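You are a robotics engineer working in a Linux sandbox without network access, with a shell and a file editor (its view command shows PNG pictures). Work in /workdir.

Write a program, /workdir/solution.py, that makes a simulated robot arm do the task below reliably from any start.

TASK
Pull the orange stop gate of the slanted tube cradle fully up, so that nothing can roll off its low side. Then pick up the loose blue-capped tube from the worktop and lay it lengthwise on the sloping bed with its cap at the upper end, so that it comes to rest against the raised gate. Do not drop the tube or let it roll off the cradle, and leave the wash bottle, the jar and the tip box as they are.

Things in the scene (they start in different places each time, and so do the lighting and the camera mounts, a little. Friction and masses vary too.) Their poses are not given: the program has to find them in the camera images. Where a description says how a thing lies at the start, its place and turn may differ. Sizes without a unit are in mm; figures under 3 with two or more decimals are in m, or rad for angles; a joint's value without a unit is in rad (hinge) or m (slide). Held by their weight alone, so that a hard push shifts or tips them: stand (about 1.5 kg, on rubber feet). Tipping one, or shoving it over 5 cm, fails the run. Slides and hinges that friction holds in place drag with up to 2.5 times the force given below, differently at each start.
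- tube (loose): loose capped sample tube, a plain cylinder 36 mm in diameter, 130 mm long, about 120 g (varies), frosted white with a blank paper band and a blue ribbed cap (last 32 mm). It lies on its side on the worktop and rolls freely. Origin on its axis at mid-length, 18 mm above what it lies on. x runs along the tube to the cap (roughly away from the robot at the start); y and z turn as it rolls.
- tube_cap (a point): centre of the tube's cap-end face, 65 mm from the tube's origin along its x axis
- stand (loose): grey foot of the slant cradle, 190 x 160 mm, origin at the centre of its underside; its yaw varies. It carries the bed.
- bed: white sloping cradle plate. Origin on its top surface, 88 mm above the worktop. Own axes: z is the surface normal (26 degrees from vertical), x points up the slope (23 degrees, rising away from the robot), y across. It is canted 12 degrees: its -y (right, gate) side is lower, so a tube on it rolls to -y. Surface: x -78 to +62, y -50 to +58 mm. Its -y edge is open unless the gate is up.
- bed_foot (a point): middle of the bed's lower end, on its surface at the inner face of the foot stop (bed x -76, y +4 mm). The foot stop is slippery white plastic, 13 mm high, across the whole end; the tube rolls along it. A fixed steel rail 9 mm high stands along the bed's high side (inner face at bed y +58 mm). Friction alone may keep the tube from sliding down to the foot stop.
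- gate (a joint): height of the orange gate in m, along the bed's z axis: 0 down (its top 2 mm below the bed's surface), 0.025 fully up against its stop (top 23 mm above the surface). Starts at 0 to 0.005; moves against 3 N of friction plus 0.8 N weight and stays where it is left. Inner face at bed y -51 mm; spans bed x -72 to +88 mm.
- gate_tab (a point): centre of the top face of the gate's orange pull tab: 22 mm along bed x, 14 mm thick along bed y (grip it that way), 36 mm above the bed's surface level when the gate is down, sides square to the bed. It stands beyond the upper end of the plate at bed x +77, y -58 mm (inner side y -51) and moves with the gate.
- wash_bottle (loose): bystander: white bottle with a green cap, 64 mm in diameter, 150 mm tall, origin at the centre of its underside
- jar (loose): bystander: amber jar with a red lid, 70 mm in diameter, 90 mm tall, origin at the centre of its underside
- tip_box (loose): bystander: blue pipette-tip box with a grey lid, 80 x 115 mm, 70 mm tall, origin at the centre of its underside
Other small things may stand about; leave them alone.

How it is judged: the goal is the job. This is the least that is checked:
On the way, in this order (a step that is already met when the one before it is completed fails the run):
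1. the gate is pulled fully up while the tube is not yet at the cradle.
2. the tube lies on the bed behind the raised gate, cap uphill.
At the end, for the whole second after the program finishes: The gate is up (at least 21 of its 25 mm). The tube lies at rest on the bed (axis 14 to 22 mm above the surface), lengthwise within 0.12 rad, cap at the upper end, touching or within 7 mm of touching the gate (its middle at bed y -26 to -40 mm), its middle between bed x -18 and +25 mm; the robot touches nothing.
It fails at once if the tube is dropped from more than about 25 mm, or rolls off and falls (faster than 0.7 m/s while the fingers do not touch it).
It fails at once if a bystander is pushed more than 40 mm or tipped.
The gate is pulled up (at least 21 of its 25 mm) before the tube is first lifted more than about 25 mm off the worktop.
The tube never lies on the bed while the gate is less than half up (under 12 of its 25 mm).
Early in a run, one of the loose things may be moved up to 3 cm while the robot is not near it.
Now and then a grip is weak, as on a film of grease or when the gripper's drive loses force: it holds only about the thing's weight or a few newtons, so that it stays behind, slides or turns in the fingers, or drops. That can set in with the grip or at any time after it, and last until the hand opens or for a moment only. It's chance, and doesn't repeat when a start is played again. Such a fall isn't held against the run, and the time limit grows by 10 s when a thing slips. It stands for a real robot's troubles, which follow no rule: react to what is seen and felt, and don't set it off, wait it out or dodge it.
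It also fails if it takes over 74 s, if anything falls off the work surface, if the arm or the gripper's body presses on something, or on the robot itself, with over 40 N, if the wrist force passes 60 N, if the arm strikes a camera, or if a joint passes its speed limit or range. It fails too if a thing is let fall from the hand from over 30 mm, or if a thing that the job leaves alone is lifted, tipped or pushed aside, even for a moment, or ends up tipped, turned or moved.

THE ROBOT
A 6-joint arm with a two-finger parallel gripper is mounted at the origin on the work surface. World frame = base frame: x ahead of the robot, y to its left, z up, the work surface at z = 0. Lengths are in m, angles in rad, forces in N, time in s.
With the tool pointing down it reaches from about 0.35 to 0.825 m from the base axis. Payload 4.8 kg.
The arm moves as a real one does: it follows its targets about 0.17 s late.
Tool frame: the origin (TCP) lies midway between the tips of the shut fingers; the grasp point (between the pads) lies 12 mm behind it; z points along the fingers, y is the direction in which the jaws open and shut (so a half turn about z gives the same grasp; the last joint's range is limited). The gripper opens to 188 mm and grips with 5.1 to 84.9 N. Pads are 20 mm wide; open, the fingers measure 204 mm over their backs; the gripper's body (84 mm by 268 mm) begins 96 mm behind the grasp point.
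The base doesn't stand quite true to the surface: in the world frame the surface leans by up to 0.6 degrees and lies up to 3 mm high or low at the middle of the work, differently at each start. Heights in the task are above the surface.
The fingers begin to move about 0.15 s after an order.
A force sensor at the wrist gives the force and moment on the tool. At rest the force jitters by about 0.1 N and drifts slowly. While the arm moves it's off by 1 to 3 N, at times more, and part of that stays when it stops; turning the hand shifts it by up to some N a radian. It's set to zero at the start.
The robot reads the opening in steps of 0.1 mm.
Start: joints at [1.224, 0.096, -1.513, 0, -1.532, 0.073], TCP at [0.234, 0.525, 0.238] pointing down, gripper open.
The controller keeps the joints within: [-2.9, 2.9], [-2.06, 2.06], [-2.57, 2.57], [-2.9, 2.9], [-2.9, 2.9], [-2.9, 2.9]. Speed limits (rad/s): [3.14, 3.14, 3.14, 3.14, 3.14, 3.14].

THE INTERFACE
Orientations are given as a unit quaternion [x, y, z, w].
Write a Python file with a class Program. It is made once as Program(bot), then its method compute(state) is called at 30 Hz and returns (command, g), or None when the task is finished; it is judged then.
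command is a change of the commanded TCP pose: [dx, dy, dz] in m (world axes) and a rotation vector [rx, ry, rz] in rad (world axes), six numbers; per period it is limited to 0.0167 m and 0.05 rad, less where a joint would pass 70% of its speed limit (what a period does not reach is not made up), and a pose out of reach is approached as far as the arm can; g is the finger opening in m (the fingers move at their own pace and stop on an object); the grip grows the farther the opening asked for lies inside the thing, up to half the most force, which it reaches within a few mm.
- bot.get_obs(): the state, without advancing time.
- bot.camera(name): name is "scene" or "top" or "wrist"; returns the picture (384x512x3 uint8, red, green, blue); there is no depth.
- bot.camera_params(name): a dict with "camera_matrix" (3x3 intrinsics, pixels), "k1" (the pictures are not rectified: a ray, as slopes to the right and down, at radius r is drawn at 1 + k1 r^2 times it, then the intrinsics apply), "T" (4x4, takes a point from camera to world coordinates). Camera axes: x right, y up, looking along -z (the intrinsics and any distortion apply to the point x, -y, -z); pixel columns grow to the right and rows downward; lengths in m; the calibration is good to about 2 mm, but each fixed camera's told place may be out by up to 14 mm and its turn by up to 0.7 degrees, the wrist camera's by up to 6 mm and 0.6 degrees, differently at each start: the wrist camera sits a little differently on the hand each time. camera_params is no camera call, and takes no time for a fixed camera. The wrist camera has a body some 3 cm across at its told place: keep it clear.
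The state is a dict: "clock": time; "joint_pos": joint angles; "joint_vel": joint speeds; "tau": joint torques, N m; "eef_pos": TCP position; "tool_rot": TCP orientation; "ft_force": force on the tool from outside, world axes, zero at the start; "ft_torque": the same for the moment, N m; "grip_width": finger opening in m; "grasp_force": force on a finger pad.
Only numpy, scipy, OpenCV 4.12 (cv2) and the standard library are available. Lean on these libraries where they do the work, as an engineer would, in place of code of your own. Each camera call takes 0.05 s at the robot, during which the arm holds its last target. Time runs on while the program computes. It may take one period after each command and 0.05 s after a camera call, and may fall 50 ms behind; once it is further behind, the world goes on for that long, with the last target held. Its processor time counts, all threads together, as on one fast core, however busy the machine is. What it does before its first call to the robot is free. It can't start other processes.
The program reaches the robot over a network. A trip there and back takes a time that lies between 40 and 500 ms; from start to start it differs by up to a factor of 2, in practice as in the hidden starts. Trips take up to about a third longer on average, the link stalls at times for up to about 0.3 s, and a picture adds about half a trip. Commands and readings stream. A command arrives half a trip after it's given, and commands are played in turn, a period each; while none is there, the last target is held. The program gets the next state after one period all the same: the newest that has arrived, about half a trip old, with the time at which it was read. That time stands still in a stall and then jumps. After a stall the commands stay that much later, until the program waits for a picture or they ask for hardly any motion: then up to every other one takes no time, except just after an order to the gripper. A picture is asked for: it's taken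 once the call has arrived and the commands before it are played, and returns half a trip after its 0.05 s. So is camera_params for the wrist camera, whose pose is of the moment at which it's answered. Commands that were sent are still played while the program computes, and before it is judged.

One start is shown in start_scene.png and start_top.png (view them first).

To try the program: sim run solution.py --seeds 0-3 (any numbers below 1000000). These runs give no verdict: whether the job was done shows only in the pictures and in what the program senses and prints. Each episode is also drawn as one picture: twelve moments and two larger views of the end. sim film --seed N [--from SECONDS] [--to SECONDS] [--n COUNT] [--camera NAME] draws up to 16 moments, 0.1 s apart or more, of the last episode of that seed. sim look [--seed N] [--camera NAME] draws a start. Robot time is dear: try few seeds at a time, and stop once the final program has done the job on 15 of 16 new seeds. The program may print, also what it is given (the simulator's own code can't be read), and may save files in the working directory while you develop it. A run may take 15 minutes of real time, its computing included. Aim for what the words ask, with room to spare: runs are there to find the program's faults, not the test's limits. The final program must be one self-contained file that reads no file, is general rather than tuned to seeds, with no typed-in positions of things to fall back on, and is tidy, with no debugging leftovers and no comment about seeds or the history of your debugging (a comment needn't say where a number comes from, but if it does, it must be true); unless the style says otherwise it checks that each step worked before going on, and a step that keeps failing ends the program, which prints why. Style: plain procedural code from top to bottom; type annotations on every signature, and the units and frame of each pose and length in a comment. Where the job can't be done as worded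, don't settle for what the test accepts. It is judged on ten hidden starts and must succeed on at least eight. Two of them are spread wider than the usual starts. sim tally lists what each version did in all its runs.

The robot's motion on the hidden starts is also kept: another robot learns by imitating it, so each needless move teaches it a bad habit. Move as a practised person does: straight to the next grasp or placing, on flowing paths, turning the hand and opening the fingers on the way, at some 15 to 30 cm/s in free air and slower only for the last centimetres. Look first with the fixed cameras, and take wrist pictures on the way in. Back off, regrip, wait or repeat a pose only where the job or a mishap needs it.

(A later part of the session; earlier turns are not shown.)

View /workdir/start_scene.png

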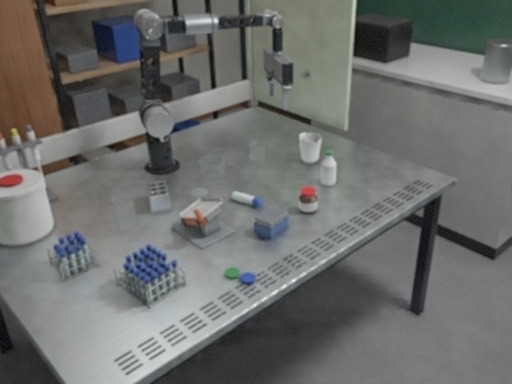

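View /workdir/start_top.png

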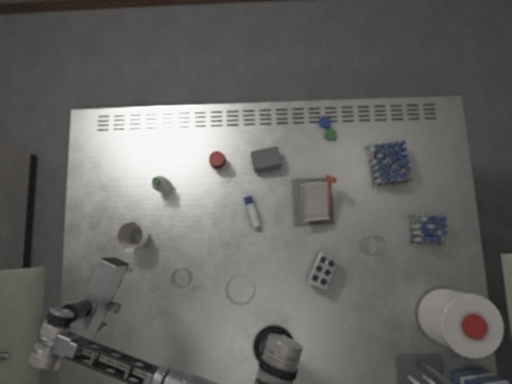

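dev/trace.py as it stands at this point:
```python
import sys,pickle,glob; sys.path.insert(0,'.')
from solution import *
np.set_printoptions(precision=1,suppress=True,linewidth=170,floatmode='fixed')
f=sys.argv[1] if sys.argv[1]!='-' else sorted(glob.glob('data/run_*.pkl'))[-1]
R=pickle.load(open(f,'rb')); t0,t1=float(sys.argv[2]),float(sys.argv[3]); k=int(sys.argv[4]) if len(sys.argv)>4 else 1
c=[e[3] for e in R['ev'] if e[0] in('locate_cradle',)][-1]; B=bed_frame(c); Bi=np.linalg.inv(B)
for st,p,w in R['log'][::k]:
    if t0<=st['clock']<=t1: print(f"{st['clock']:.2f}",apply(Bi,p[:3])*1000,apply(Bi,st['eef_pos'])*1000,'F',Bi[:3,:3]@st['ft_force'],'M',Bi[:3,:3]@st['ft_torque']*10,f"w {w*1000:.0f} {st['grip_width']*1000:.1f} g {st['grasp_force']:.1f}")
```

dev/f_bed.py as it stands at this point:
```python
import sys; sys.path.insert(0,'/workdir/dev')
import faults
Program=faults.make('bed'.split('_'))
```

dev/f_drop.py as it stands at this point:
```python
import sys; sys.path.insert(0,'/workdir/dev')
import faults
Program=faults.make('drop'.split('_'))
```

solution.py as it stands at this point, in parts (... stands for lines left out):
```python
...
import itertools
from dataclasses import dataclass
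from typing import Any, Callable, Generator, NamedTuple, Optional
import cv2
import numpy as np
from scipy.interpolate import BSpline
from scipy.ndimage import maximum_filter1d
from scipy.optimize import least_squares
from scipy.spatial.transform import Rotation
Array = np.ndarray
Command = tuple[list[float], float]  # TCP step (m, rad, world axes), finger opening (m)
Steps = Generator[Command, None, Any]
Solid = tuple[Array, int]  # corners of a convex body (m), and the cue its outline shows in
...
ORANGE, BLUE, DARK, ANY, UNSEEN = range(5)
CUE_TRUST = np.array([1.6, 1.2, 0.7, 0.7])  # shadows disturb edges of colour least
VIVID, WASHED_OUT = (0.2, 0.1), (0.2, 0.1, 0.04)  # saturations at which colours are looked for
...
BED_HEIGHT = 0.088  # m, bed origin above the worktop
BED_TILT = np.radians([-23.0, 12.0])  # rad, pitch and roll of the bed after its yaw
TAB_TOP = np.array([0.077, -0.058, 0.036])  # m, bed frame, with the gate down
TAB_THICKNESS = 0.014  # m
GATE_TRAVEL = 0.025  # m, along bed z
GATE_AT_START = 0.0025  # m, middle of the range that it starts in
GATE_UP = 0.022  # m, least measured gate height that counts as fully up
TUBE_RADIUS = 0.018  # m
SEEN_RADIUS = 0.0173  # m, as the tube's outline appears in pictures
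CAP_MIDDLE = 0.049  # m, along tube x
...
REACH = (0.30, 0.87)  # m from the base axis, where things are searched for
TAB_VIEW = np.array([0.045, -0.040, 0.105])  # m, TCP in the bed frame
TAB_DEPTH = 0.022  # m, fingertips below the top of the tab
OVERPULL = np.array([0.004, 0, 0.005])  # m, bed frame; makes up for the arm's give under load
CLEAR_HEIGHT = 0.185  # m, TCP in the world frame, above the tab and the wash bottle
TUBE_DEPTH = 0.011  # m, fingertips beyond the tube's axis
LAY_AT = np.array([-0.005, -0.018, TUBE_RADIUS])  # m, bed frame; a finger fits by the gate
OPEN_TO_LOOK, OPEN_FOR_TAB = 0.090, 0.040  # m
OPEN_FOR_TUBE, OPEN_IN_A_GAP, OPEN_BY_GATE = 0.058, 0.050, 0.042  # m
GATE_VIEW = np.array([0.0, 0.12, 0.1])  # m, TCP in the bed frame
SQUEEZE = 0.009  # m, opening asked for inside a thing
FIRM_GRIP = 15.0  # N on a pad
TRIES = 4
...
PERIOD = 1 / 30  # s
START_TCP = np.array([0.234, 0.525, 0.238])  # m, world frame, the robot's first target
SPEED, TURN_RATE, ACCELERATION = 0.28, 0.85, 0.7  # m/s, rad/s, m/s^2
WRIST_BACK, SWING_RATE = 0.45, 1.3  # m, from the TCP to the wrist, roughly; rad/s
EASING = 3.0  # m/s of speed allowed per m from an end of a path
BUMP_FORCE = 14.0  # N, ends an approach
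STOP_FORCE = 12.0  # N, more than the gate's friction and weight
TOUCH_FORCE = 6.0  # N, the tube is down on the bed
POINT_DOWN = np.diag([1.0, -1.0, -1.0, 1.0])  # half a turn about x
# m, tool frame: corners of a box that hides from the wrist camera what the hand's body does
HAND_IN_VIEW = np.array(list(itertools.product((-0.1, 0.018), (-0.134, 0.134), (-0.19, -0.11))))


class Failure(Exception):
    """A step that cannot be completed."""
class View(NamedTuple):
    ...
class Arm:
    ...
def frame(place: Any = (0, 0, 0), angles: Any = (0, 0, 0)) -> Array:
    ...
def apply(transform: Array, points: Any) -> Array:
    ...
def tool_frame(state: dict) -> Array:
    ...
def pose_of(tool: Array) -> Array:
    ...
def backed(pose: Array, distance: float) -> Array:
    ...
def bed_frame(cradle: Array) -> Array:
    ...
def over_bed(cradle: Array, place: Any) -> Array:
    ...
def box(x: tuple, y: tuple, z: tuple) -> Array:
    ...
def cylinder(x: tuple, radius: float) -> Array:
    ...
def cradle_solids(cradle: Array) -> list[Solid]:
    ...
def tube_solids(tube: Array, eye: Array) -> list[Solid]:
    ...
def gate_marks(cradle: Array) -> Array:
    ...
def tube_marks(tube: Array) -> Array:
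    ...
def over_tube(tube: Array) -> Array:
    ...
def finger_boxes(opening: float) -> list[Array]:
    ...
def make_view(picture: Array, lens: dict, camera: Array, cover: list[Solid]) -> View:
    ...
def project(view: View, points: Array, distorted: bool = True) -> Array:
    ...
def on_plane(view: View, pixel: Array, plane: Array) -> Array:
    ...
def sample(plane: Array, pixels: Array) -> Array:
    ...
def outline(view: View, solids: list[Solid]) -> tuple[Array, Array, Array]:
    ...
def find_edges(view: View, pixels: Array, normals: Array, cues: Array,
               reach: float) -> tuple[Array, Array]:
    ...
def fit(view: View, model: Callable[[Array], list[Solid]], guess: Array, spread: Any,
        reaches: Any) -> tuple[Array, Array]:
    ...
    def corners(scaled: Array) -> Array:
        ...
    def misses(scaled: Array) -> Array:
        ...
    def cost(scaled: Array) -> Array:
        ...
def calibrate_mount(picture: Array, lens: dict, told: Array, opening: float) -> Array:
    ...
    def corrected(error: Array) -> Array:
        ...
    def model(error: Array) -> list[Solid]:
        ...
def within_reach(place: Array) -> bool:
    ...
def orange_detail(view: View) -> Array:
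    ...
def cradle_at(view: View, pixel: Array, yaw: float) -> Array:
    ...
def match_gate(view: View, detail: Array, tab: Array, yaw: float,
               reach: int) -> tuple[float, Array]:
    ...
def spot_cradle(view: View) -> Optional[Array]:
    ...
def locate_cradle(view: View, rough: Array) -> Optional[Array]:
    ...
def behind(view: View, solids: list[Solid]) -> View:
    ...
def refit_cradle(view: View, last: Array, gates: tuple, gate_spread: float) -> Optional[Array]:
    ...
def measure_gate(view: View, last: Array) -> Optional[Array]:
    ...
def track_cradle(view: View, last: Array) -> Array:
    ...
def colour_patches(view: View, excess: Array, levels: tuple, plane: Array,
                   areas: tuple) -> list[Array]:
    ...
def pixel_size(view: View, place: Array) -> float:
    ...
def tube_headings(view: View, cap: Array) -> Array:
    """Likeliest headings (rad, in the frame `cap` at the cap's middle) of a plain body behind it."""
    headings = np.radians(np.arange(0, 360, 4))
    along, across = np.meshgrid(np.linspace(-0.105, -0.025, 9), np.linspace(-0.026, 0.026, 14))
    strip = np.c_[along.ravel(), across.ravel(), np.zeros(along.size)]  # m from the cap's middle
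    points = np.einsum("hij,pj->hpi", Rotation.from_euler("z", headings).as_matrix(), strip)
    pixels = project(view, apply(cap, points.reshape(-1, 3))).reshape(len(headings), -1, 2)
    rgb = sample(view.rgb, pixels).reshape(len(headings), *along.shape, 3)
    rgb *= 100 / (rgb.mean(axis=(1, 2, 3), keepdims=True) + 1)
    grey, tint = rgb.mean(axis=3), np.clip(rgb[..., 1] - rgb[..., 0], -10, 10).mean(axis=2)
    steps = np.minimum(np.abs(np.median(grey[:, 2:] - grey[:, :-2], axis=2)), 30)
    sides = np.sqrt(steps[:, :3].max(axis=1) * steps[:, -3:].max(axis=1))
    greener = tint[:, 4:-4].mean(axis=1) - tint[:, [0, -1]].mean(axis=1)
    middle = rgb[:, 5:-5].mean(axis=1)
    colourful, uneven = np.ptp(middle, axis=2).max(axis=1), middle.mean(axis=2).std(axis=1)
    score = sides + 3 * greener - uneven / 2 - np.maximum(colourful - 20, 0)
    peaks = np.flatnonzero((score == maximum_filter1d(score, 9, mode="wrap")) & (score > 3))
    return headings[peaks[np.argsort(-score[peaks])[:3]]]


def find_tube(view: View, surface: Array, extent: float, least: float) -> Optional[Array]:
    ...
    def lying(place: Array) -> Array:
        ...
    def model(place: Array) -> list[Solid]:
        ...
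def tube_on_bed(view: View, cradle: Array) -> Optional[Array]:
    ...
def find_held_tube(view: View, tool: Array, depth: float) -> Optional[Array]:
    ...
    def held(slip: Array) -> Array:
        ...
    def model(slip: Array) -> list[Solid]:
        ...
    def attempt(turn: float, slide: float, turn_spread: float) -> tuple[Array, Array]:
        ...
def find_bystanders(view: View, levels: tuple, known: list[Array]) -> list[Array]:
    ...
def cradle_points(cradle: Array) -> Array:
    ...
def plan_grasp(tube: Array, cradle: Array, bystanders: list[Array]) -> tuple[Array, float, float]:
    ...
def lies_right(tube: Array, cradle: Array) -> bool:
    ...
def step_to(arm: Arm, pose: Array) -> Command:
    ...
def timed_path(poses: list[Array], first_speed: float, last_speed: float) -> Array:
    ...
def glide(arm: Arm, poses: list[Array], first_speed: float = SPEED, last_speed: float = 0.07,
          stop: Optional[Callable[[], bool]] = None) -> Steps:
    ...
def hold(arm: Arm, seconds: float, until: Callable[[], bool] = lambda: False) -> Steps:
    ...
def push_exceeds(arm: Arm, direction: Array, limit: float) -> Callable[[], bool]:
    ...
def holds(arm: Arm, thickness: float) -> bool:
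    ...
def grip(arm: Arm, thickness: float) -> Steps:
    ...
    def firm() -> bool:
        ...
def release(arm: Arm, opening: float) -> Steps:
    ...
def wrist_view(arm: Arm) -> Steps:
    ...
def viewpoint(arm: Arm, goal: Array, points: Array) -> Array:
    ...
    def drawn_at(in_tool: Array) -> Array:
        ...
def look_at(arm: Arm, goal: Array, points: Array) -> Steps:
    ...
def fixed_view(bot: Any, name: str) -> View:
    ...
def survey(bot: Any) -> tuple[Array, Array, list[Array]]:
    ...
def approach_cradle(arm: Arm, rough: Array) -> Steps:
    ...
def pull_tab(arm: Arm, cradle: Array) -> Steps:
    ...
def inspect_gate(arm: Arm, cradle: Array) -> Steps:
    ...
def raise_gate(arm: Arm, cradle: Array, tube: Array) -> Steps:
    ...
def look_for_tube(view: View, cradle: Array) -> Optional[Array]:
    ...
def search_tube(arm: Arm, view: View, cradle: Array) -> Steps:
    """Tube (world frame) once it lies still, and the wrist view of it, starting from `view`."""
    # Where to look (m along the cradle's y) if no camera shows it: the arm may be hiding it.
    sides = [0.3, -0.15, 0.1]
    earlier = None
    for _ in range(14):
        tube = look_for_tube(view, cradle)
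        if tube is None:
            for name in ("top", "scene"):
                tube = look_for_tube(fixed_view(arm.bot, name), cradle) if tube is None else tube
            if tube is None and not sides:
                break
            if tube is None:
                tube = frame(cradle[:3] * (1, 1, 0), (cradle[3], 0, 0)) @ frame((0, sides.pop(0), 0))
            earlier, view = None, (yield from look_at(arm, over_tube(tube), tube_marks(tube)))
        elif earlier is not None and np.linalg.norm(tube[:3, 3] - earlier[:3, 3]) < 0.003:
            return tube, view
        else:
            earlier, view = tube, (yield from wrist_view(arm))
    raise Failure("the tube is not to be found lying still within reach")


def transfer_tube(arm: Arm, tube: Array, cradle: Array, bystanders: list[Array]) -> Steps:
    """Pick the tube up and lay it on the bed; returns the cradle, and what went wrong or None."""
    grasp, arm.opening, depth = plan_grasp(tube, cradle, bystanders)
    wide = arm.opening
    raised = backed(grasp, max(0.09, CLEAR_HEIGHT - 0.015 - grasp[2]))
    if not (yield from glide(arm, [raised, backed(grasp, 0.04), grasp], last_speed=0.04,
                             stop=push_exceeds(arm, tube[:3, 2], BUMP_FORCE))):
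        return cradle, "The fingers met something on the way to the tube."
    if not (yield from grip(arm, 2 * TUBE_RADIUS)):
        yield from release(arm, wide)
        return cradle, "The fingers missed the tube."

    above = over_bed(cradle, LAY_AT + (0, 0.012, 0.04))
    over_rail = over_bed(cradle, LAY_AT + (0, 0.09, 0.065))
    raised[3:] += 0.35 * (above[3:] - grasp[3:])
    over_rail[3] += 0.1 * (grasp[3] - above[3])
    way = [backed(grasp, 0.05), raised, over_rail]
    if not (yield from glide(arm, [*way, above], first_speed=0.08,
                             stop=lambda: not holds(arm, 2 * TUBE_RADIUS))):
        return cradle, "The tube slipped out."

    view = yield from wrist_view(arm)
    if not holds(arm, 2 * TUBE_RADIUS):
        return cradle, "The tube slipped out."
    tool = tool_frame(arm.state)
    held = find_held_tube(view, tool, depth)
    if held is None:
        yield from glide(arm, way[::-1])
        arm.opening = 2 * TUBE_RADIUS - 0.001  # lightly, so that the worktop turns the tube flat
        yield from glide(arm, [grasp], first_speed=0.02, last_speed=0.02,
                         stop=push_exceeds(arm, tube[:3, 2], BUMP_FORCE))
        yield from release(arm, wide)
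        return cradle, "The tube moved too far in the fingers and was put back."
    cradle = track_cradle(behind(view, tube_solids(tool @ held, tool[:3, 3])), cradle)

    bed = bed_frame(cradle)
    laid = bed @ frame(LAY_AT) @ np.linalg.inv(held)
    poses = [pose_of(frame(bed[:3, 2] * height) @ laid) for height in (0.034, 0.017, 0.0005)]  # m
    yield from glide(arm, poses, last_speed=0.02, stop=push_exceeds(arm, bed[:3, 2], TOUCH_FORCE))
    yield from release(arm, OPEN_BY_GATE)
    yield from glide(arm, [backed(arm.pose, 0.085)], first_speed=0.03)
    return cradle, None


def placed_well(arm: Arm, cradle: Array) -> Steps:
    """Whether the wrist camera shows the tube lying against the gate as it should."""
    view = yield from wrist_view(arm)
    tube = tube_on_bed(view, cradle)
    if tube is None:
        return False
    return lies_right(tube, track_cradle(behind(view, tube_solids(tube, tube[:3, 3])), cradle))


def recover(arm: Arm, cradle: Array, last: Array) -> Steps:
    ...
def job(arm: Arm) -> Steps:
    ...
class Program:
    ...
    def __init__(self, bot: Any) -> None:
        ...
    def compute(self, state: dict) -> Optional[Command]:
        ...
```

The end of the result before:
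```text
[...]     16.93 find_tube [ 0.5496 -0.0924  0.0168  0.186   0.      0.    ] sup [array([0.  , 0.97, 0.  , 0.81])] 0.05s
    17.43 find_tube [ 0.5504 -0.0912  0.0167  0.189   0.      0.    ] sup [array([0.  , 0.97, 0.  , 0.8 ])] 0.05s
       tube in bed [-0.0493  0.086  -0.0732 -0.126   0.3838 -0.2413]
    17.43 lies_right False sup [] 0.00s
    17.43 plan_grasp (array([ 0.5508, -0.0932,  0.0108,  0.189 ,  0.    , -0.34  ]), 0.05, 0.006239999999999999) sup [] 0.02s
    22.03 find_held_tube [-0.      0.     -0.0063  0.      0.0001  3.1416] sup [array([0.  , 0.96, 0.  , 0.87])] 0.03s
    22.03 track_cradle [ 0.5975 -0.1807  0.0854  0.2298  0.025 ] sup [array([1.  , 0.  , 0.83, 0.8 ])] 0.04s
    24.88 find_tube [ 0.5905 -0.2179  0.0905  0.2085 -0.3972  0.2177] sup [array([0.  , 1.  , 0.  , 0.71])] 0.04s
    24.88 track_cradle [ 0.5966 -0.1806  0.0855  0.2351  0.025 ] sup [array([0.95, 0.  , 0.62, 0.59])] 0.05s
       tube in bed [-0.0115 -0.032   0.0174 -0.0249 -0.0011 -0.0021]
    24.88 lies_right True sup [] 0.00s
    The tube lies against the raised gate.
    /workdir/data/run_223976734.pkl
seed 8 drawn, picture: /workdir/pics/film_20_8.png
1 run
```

```bash
cd /workdir && sim film --seed 8 --from 14 --to 22 --n 12 --camera wrist; export OMP_NUM_THREADS=1; python3 dev/trace.py data/run_223976734.pkl 14 21 4 | cut -c1-170
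```

```text
picture: /workdir/pics/part_12_8.png
14.03 [  5.0 272.8  32.8] [  2.3 373.6  -9.5] F [ 0.1  3.6 -0.4] M [ 1.1  2.4 -0.9] w 27 35.3 g 42.4
14.16 [  3.6 236.8  42.3] [  5.8 345.4   8.4] F [-1.7  0.7 -1.2] M [ 0.1  2.8 -0.7] w 27 35.3 g 42.4
14.29 [  2.0 200.4  50.6] [  6.8 312.2  22.7] F [ 0.0  1.5 -1.4] M [-0.3  3.4 -0.5] w 27 35.3 g 42.4
14.43 [  0.5 163.8  57.6] [  6.4 277.1  34.2] F [ 0.2 -0.0 -1.0] M [-0.6  4.0 -0.6] w 27 35.3 g 42.4
14.55 [ -0.9 126.9  63.2] [  5.3 243.5  43.2] F [-0.7  2.4 -0.9] M [-1.0  4.4 -0.6] w 27 35.3 g 42.4
14.68 [-2.2 89.8 66.7] [  2.0 207.8  51.5] F [-1.7  0.2 -1.3] M [-1.3  4.9 -0.6] w 27 35.3 g 42.4
14.75 [-3.1 53.3 67.5] [  0.2 189.9  54.6] F [-1.1  1.1 -2.8] M [-1.3  5.4 -0.6] w 27 35.3 g 42.4
14.96 [-3.6 24.3 65.6] [  0.6 132.1  64.5] F [0.4 1.3 0.4] M [-1.7  4.5 -0.4] w 27 38.9 g 0.0
15.09 [-3.8  4.8 62.4] [-1.3 93.9 68.4] F [ 1.2  1.9 -1.0] M [-1.5  4.4 -0.4] w 27 39.0 g 0.0
15.22 [-3.8 -2.2 61.2] [-3.7 57.8 70.4] F [-0.4  0.8 -1.7] M [-2.3  4.7 -0.2] w 27 29.3 g 0.0
15.36 [-3.8 -2.2 67.8] [-5.3 25.8 69.4] F [-0.1  1.3 -0.9] M [-3.0  4.9 -0.3] w 27 27.1 g 0.0
15.49 [-3.8 -2.2 84.0] [-6.1  5.7 66.5] F [ 0.9 -0.5 -0.2] M [-3.9  4.9 -0.1] w 27 27.0 g 0.0
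15.62 [-3.8 -1.9 95.7] [-5.3 -1.0 65.2] F [ 0.3  0.6 -0.8] M [-2.9  5.0 -0.1] w 27 27.0 g 0.0
15.76 [ -3.8   3.0 100.3] [-4.6 -2.0 70.3] F [ 0.8 -0.5 -1.1] M [-2.7  4.5  0.0] w 27 27.0 g 0.0
15.89 [ -3.7  16.5 101.8] [-4.7 -2.0 81.7] F [ 0.5 -0.6 -0.3] M [-2.7  5.1  0.1] w 27 27.0 g 0.0
16.02 [ -3.5  38.3 100.2] [-3.3 -1.1 93.3] F [ 0.2  0.3 -0.4] M [-2.4  4.4  0.0] w 27 27.0 g 0.0
16.16 [-3.3 62.5 96.7] [-4.8  2.7 99.8] F [-0.2 -0.1 -0.9] M [-2.9  5.2  0.0] w 27 27.0 g 0.0
16.29 [-3.2 80.6 93.5] [ -4.0  15.6 102.3] F [-1.4  0.0  0.0] M [-2.8  4.5  0.1] w 27 27.0 g 0.0
16.42 [-3.1 92.7 91.1] [ -4.0  35.7 100.6] F [-1.4  0.5 -0.8] M [-2.1  3.1 -0.1] w 27 27.0 g 0.0
16.56 [-3.1 99.7 89.7] [-2.2 63.4 95.8] F [-1.8 -0.5 -0.5] M [-1.0  2.4 -0.1] w 27 27.0 g 0.0
16.69 [ -3.1 101.3  89.4] [ 0.7 83.9 94.4] F [-0.6  0.3  1.0] M [-1.5  1.8  0.1] w 27 27.0 g 0.0
16.82 [ -3.1 101.3  89.4] [ 0.7 96.6 92.2] F [0.3 0.9 0.2] M [ 0.0  0.6 -0.2] w 27 27.0 g 0.0
16.96 [ -3.1 101.3  89.4] [  0.1 102.4  91.0] F [ 0.7  1.7 -0.2] M [ 0.2 -0.0 -0.2] w 27 27.0 g 0.0
17.37 [ -3.1 101.3  89.4] [ -2.4 101.5  89.8] F [ 0.1  0.9 -0.4] M [-0.0 -0.0 -0.1] w 27 27.0 g 0.0
17.60 [ -3.0 101.5  89.2] [ -2.5 101.3  89.7] F [-0.1  0.8 -0.3] M [-0.1 -0.0 -0.1] w 50 27.0 g 0.0
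17.83 [ -2.4 104.8  86.6] [ -2.6 101.2  89.7] F [-0.1  0.9 -0.4] M [-0.2 -0.1 -0.1] w 50 27.0 g 0.0
17.96 [ -1.0 113.7  78.7] [ -2.5 101.2  89.8] F [ 0.1  0.7 -0.2] M [-0.2 -0.0  0.1] w 50 29.7 g 0.0
18.09 [  0.1 126.7  63.6] [-1.9 98.8 88.8] F [-1.0 -3.3  1.1] M [-3.6  1.4  1.1] w 50 47.9 g 0.0
18.23 [ -1.1 136.2  44.3] [  0.2 107.5  80.7] F [ 0.4 -1.3  0.9] M [-0.4  0.3  0.0] w 50 49.9 g 0.0
18.37 [ -5.2 137.7  25.6] [  0.4 119.9  67.8] F [0.2 1.2 1.5] M [ 1.6 -0.3 -0.7] w 50 50.0 g 0.0
18.50 [-11.9 131.7   6.9] [ -0.1 132.9  49.8] F [-0.6  0.8 -0.3] M [ 2.8 -0.3 -1.2] w 50 50.0 g 0.0
18.63 [-22.3 118.3 -15.1] [  1.8 138.3  31.3] F [ 2.2  1.1 -1.6] M [ 4.0 -1.9 -0.9] w 50 50.0 g 0.0
18.77 [-33.5 103.3 -38.3] [ -3.8 134.9  12.6] F [ 0.5  0.7 -0.2] M [ 4.4 -0.5 -1.9] w 50 50.0 g 0.0
18.90 [-41.5  92.6 -54.6] [-12.0 125.4  -9.2] F [ 0.5  2.0 -0.8] M [ 5.0 -0.7 -1.9] w 50 50.0 g 0.0
19.03 [-46.8  85.4 -65.6] [-22.6 112.0 -31.8] F [-0.7 -0.2  0.6] M [ 4.0 -0.3 -1.7] w 50 50.0 g 0.0
19.16 [-50.4  80.7 -72.9] [-30.9 101.1 -48.8] F [-0.4  0.2 -0.0] M [ 3.9 -0.4 -1.8] w 50 50.0 g 0.0
19.30 [-52.4  78.0 -77.0] [-39.7  91.1 -62.1] F [ 0.2  0.5 -0.4] M [ 3.9 -0.4 -1.8] w 50 50.0 g 0.0
19.43 [-52.6  77.7 -77.5] [-46.1  84.0 -70.4] F [-0.0  1.1  0.4] M [ 3.9 -0.4 -1.7] w 27 50.0 g 0.0
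19.57 [-52.6  77.7 -77.5] [-50.0  79.6 -75.2] F [-0.2  0.5 -1.2] M [ 4.0 -0.5 -1.8] w 27 50.0 g 0.0
19.69 [-52.6  77.7 -77.5] [-51.3  77.9 -76.6] F [-0.2  1.4  0.0] M [ 3.8 -0.4 -1.7] w 27 47.2 g 0.0
19.83 [-52.2  78.3 -76.6] [-51.5  77.6 -76.9] F [0.1 1.7 0.9] M [ 3.7 -0.0 -2.0] w 27 35.3 g 42.4
19.97 [-48.8  82.8 -69.7] [-51.6  77.6 -76.9] F [0.3 1.9 1.4] M [ 3.9 -0.1 -2.1] w 27 35.3 g 42.4
20.10 [-42.0  91.8 -55.8] [-51.8  77.6 -76.8] F [ 1.5  1.1 -0.2] M [ 4.1 -2.2 -0.8] w 27 35.3 g 42.4
20.23 [-31.9 105.4 -34.9] [-53.6  79.1 -70.6] F [ 0.0  0.2 -2.4] M [ 4.4 -1.3 -1.6] w 27 35.3 g 42.4
20.37 [-18.9 122.8  -8.3] [-46.8  88.0 -55.2] F [ 0.0 -0.4 -1.6] M [ 5.2 -0.5 -2.4] w 27 35.3 g 42.4
20.50 [ -8.4 136.0  14.1] [-33.6 104.0 -34.7] F [-2.0  2.3 -1.1] M [ 4.5 -0.4 -1.8] w 27 35.3 g 42.4
20.52 [ -1.6 140.3  32.4] [-31.2 107.3 -30.3] F [-1.9  1.0 -2.7] M [ 4.3 -0.4 -1.9] w 27 35.3 g 42.4
20.77 [  1.9 134.6  48.7] [-12.4 135.3   8.2] F [-0.4  1.1  0.6] M [ 2.8  1.0 -1.8] w 27 35.3 g 42.4
20.90 [  1.4 117.8  61.8] [-10.2 139.1  13.3] F [-0.5  2.1 -3.6] M [ 5.0  0.7 -2.2] w 27 35.3 g 42.4
```

View /workdir/pics/part_12_8.png

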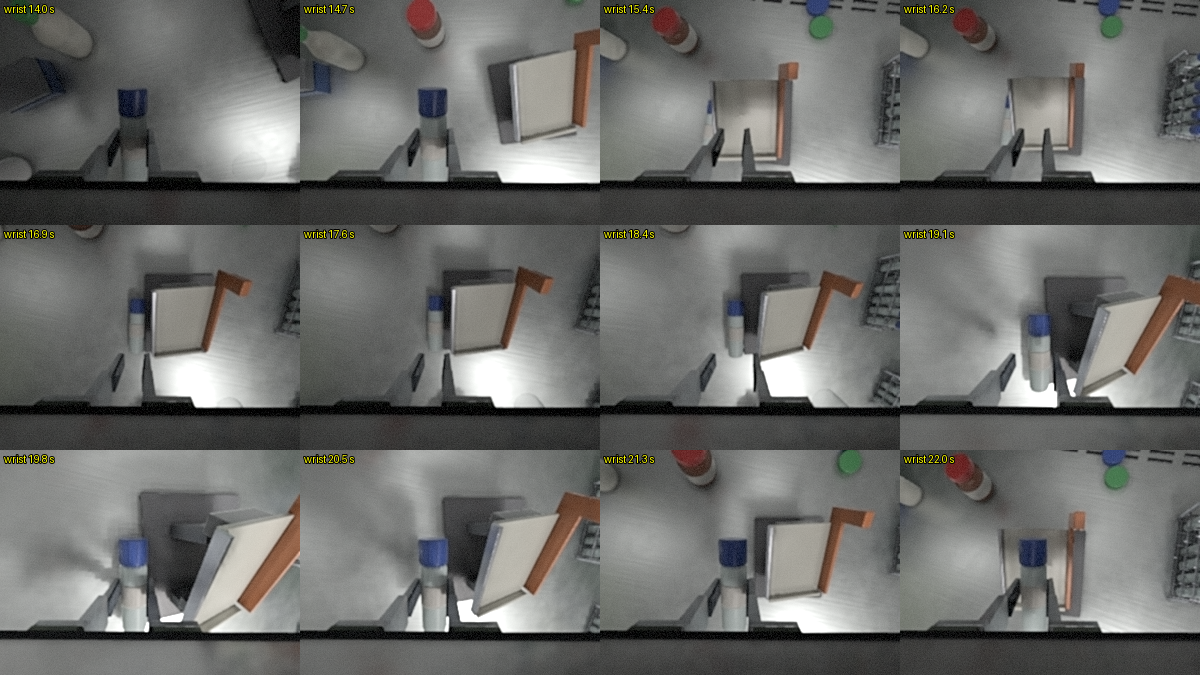

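```bash
cd /workdir && python3 - <<'E'
s=open('solution.py').read()
def rep(a,b):
    global s
    assert s.count(a)==1,(s.count(a),a)
    s=s.replace(a,b)
rep('''"""Likeliest headings (rad, in the frame `cap` at the cap's middle) of a plain body behind it."""''',
    '''"""Likeliest headings (rad) of the tube in the frame `cap`, which is at the cap's middle."""''')
rep('''                tube = frame(cradle[:3] * (1, 1, 0), (cradle[3], 0, 0)) @ frame((0, sides.pop(0), 0))
''','''                tube = stand @ frame((0, sides.pop(0), 0))
''')
rep('''    # Where to look (m along the cradle's y) if no camera shows it: the arm may be hiding it.
    sides = [0.3, -0.15, 0.1]
''','''    # Where to look (m along the stand's y) if no camera shows it: the arm may be hiding it.
    stand, sides = frame(cradle[:3] * (1, 1, 0), (cradle[3], 0, 0)), [0.3, -0.15, 0.1]
''')
a=s.index("def transfer_tube"); b=s.index("def placed_well")
s=s[:a]+'''def put_back(arm: Arm, grasp: Array, opening: float) -> Steps:
    """Return the tube to the pose `grasp` that it was taken from, and open to `opening` (m)."""
    high = backed(grasp, max(0.12, CLEAR_HEIGHT + 0.03 - grasp[2]))
    yield from glide(arm, [backed(arm.pose, 0.07), high, backed(grasp, 0.075)])
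    arm.opening = 2 * TUBE_RADIUS - 0.001  # lightly, so that the worktop turns the tube flat
    yield from glide(arm, [grasp], last_speed=0.02, stop=push_exceeds(arm, UP, BUMP_FORCE))
    yield from release(arm, opening)


def transfer_tube(arm: Arm, tube: Array, cradle: Array, bystanders: list[Array]) -> Steps:
    """Pick the tube up and lay it on the bed; returns the cradle, and what went wrong or None."""
    grasp, opening, depth = plan_grasp(tube, cradle, bystanders)
    arm.opening = opening
    raised = backed(grasp, max(0.09, CLEAR_HEIGHT - 0.015 - grasp[2]))
    if not (yield from glide(arm, [raised, backed(grasp, 0.04), grasp], last_speed=0.04,
                             stop=push_exceeds(arm, tube[:3, 2], BUMP_FORCE))):
        return cradle, "The fingers met something on the way to the tube."
    if not (yield from grip(arm, 2 * TUBE_RADIUS)):
        yield from release(arm, opening)
        return cradle, "The fingers missed the tube."

    above = over_bed(cradle, LAY_AT + (0, 0.012, 0.04))
    over_rail = over_bed(cradle, LAY_AT + (0, 0.09, 0.065))
    raised[3:] += 0.35 * (above[3:] - grasp[3:])
    over_rail[3] += 0.1 * (grasp[3] - above[3])
    bumped, held = push_exceeds(arm, UP, 1.5 * BUMP_FORCE), None
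    if (yield from glide(arm, [backed(grasp, 0.05), raised, over_rail, above], first_speed=0.08,
                         stop=lambda: bumped() or not holds(arm, 2 * TUBE_RADIUS))):
        view = yield from wrist_view(arm)
        tool = tool_frame(arm.state)
        held = find_held_tube(view, tool, depth)
    if not holds(arm, 2 * TUBE_RADIUS):
        arm.opening = opening
        return cradle, "The tube slipped out."
    if held is None:
        yield from put_back(arm, grasp, opening)
        return cradle, "The tube moved too far in the fingers and was put back."
    cradle = track_cradle(behind(view, tube_solids(tool @ held, tool[:3, 3])), cradle)

    bed = bed_frame(cradle)
    laid = bed @ frame(LAY_AT) @ np.linalg.inv(held)
    poses = [pose_of(frame(bed[:3, 2] * height) @ laid) for height in (0.034, 0.017, 0.0005)]  # m
    yield from glide(arm, poses, last_speed=0.02, stop=push_exceeds(arm, bed[:3, 2], TOUCH_FORCE))
    yield from release(arm, OPEN_BY_GATE)
    yield from glide(arm, [backed(arm.pose, 0.085)], first_speed=0.03)
    return cradle, None


'''+s[b:]
rep('''POINT_DOWN = np.diag''','''UP = np.array([0.0, 0.0, 1.0])  # world axes
POINT_DOWN = np.diag''')
open('solution.py','w').write(s)
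E
cat > dev/f_askew.py <<'E'
"""Dev only: grips the tube askew, as if it had turned and slid in the fingers."""
import sys; sys.path.insert(0,'/workdir'); sys.path.insert(0,'/workdir/dev')
import numpy as np, rec, solution as S
G=S.plan_grasp; todo=[(0.6,0.0),(-0.22,0.02)]
def skew(tube,*a):
    p,o,d=G(tube,*a)
    if todo:
        turn,slide=todo.pop(0); print('>>> injected askew',turn,slide)
        p=S.pose_of(tube@S.frame((slide,0,0),(0,turn,0))@S.POINT_DOWN@S.frame((0,0,d-0.002)))
    return p,o,d
S.plan_grasp=skew
Program=rec.Program
E
sim run dev/f_askew.py --seeds 9 | cut -c1-190; sim run dev/f_bed.py --seeds 10 | cut -c1-190;  sim run dev/f_drop.py --seeds 11 | cut -c1-190
```

```text
seed 9: ran (35.88 s, 0.93 s of it while the program computed)
  peaks (forces smoothed over 0.04 s; joint_speed as a share of its limit): {'wrist_N': 15.78, 'joint_speed': 0.42}
  printed:
     0.00 spot_cradle [ 0.5127 -0.2057  0.0881  0.2017  0.0025] sup [array([0.6 , 0.  , 0.82, 0.88])] 0.06s
     0.00 find_tube [ 0.6176  0.2491  0.018  -0.3371  0.      0.    ] sup [array([0.  , 0.88, 0.  , 0.91])] 0.04s
     0.00 calibrate_mount [ 0.0842  0.0173 -0.1989  1.573  -0.0004  2.8763] sup [array([0.  , 0.  , 0.81, 0.  ]), array([0.  , 0.  , 0.81, 0.  ]), array([0.  , 0.  , 0.81, 0.  ])] 0.20s
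     4.33 locate_cradle [ 0.5024 -0.2111  0.0874  0.2062  0.0025] sup [array([0.95, 0.  , 0.5 , 0.97])] 0.05s
     9.43 measure_gate [ 0.5074 -0.2149  0.0871  0.2077  0.0249] sup [array([0.97, 0.  , 0.69, 0.95])] 0.04s
    The gate is 25 mm up.
     9.43 find_tube None sup [array([0.  , 0.27, 0.  , 0.94]), array([0.  , 0.27, 0.  , 0.95]), array([0.  , 0.26, 0.  , 0.29])] 0.10s
    11.40 find_tube [ 0.5898  0.2631  0.0169 -0.331   0.      0.    ] sup [array([0.  , 0.88, 0.  , 0.94])] 0.04s
    11.78 find_tube [ 0.5899  0.2631  0.0168 -0.3261  0.      0.    ] sup [array([0.  , 0.93, 0.  , 0.94])] 0.05s
    11.78 plan_grasp (array([ 0.5899,  0.2631,  0.0058, -0.3261,  0.    ,  0.    ]), 0.058, 0.011) sup [] 0.01s
    >>> injected askew 0.6 0.0
    17.89 find_held_tube None sup [array([0.  , 0.68, 0.  , 0.5 ]), array([0.  , 0.69, 0.  , 0.48]), array([0.  , 0.39, 0.  , 0.59])] 0.34s
    The tube moved too far in the fingers and was put back.
    24.77 find_tube [ 0.592   0.2634  0.0174 -0.3257  0.      0.    ] sup [array([0.  , 0.97, 0.  , 0.78])] 0.03s
    25.18 find_tube [ 0.5909  0.2636  0.0174 -0.324   0.      0.    ] sup [array([0.  , 0.97, 0.  , 0.79])] 0.03s
       tube in bed [ 0.1388  0.4132 -0.2255 -0.6196  0.2259 -0.3927]
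    25.18 lies_right False sup [] 0.00s
    25.18 plan_grasp (array([ 0.5909,  0.2636,  0.0064, -0.324 ,  0.    ,  0.    ]), 0.058, 0.011) sup [] 0.00s
    >>> injected askew -0.22 0.02
    30.76 find_held_tube [-0.021   0.     -0.0166  0.     -0.2868  3.1416] sup [array([0.  , 0.36, 0.  , 0.92]), array([0.  , 0.41, 0.  , 0.87]), array([0.  , 0.  , 0.  , 0.88])] 0.27s
    30.76 track_cradle [ 0.5066 -0.2131  0.0875  0.2117  0.025 ] sup [array([0.86, 0.  , 0.17, 0.73]), array([1.  , 0.  , 0.18, 0.5 ])] 0.12s
    34.24 find_tube [ 0.5002 -0.2508  0.0946  0.1968 -0.3985  0.2152] sup [array([0.  , 1.  , 0.  , 0.97])] 0.07s
    34.24 track_cradle [ 0.5072 -0.2126  0.0871  0.2099  0.025 ] sup [array([0.95, 0.  , 0.31, 0.85])] 0.10s
       tube in bed [-0.0107 -0.0324  0.0198 -0.0124  0.0003  0.0007]
    34.24 lies_right True sup [] 0.00s
    The tube lies against the raised gate.
    /workdir/data/run_224075601.pkl
seed 9 drawn, picture: /workdir/pics/film_21_9.png
1 run
seed 10: stopped at 21.31 s: the force at the wrist passed 60 N (21.31 s, 0.8 s of it while the program computed)
  peaks (forces smoothed over 0.04 s; joint_speed as a share of its limit): {'wrist_N': 60.32, 'joint_speed': 0.36}
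  printed:
     0.00 spot_cradle [ 0.5153 -0.2716  0.0881 -0.2356  0.0025] sup [array([0.31, 0.  , 0.86, 1.  ])] 0.05s
     0.00 find_tube [ 0.4205  0.2309  0.018  -0.0402  0.      0.    ] sup [array([0.  , 0.62, 0.  , 0.59]), array([0.  , 0.62, 0.  , 0.48]), array([0.  , 0.85, 0.  , 0.68])] 0.11s
     0.00 calibrate_mount [ 0.0879  0.0237 -0.2032  1.5748  0.0026  2.8759] sup [array([0.  , 0.  , 0.99, 0.  ])] 0.03s
     4.42 locate_cradle [ 0.5068 -0.2669  0.0876 -0.2394  0.0025] sup [array([0.96, 0.  , 0.67, 1.  ])] 0.07s
     9.84 measure_gate [ 0.5067 -0.2659  0.0878 -0.2314  0.0243] sup [array([0.99, 0.  , 0.87, 1.  ])] 0.03s
    The gate is 24 mm up.
     9.84 find_tube [ 0.4185  0.2337  0.0178 -0.1378  0.      0.    ] sup [array([0.  , 0.98, 0.  , 0.45]), array([0.  , 1.  , 0.  , 0.81])] 0.04s
     9.84 plan_grasp (array([ 0.4185,  0.2337,  0.0068, -0.1378,  0.    ,  0.    ]), 0.058, 0.011) sup [] 0.00s
    >>> injected bed at 15.88
    16.52 find_held_tube None sup [array([0.  , 0.  , 0.  , 0.11]), array([0.  , 0.  , 0.  , 0.11]), array([0.  , 0.  , 0.  , 0.25])] 0.34s
    The tube slipped out.
    18.80 measure_gate [ 0.5064 -0.2663  0.0873 -0.2298  0.0246] sup [array([0.99, 0.  , 0.76, 0.88])] 0.05s
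    18.80 find_tube [ 0.3378 -0.2779  0.0173  0.1842  0.      0.    ] sup [array([0.  , 0.91, 0.  , 0.09]), array([0.  , 0.55, 0.  , 0.  ]), array([0.  , 0.43, 0.  , 0.  ])] 0.21s
    19.35 find_tube [ 0.3383 -0.2776  0.0173  0.1823  0.      0.    ] sup [array([0.  , 0.56, 0.  , 0.  ]), array([0., 0., 0., 0.]), array([0., 0., 0., 0.])] 0.21s
       tube in bed [-0.1757 -0.0484  0.0088  0.36    0.4483 -0.0415]
    19.35 lies_right False sup [] 0.00s
    19.35 plan_grasp (array([ 0.3383, -0.2776,  0.0063,  0.1823,  0.    ,  0.    ]), 0.058, 0.011) sup [] 0.00s
    The fingers met something on the way to the tube.
seed 10 drawn, picture: /workdir/pics/film_22_10.png
1 run
seed 11: ran (24.62 s, 0.53 s of it while the program computed)
  peaks (forces smoothed over 0.04 s; joint_speed as a share of its limit): {'wrist_N': 12.65, 'joint_speed': 0.24}
  printed:
     0.00 spot_cradle [ 0.5838 -0.2297  0.0881 -0.3474  0.0025] sup [array([0.58, 0.  , 0.6 , 1.  ])] 0.04s
     0.00 find_tube [0.5281 0.0657 0.018  0.2037 0.     0.    ] sup [array([0.  , 0.75, 0.  , 0.95])] 0.04s
     0.00 calibrate_mount [ 0.0893  0.018  -0.2026  1.5689 -0.004   2.8774] sup [array([0.  , 0.  , 0.98, 0.  ])] 0.04s
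     4.35 locate_cradle [ 0.6004 -0.2315  0.0851 -0.314   0.0025] sup [array([0.96, 0.  , 0.49, 1.  ])] 0.05s
     9.40 measure_gate [ 0.6019 -0.2331  0.0848 -0.3155  0.0245] sup [array([0.99, 0.  , 0.51, 1.  ])] 0.03s
    The gate is 25 mm up.
     9.40 find_tube [0.5492 0.0432 0.0162 0.2125 0.     0.    ] sup [array([0.  , 0.06, 0.  , 0.  ]), array([0.  , 1.  , 0.  , 0.85])] 0.05s
     9.40 plan_grasp (array([0.5492, 0.0432, 0.0052, 0.2125, 0.    , 0.    ]), 0.058, 0.011) sup [] 0.00s
    >>> injected drop at 12.68
    The tube slipped out.
    14.94 find_tube [0.5521 0.0381 0.0163 0.1026 0.     0.    ] sup [array([0.  , 0.06, 0.  , 0.17]), array([0.  , 0.15, 0.  , 0.14]), array([0.  , 1.  , 0.  , 0.99])] 0.09s
    15.36 find_tube [0.5524 0.0382 0.0163 0.1025 0.     0.    ] sup [array([0.  , 0.07, 0.  , 0.19]), array([0.  , 1.  , 0.  , 0.99])] 0.06s
       tube in bed [-0.1476  0.2348 -0.0619  0.3664  0.4486 -0.0387]
    15.36 lies_right False sup [] 0.00s
    15.36 plan_grasp (array([0.5524, 0.0382, 0.0053, 0.1025, 0.    , 0.    ]), 0.058, 0.011) sup [] 0.01s
    20.21 find_held_tube [ 0.0006  0.     -0.0093  0.     -0.0005  3.1416] sup [array([0.  , 0.98, 0.  , 0.66])] 0.04s
    20.21 track_cradle [ 0.6023 -0.2325  0.0849 -0.3099  0.025 ] sup [array([1.  , 0.  , 0.38, 0.92])] 0.06s
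    23.02 find_tube [ 0.5767 -0.2618  0.0899 -0.3231 -0.3988  0.2146] sup [array([0.  , 1.  , 0.  , 0.58]), array([0.  , 1.  , 0.  , 0.57]), array([0.  , 0.43, 0.  , 0.07])] 0.12s
    23.02 track_cradle [ 0.6012 -0.2325  0.0845 -0.303   0.025 ] sup [array([0.97, 0.  , 0.22, 0.47])] 0.06s
       tube in bed [-0.0114 -0.0323  0.0178 -0.0186 -0.0014 -0.0027]
    23.02 lies_right True sup [] 0.00s
    The tube lies against the raised gate.
    /workdir/data/run_224150298.pkl
seed 11 drawn, picture: /workdir/pics/film_23_11.png
1 run
```

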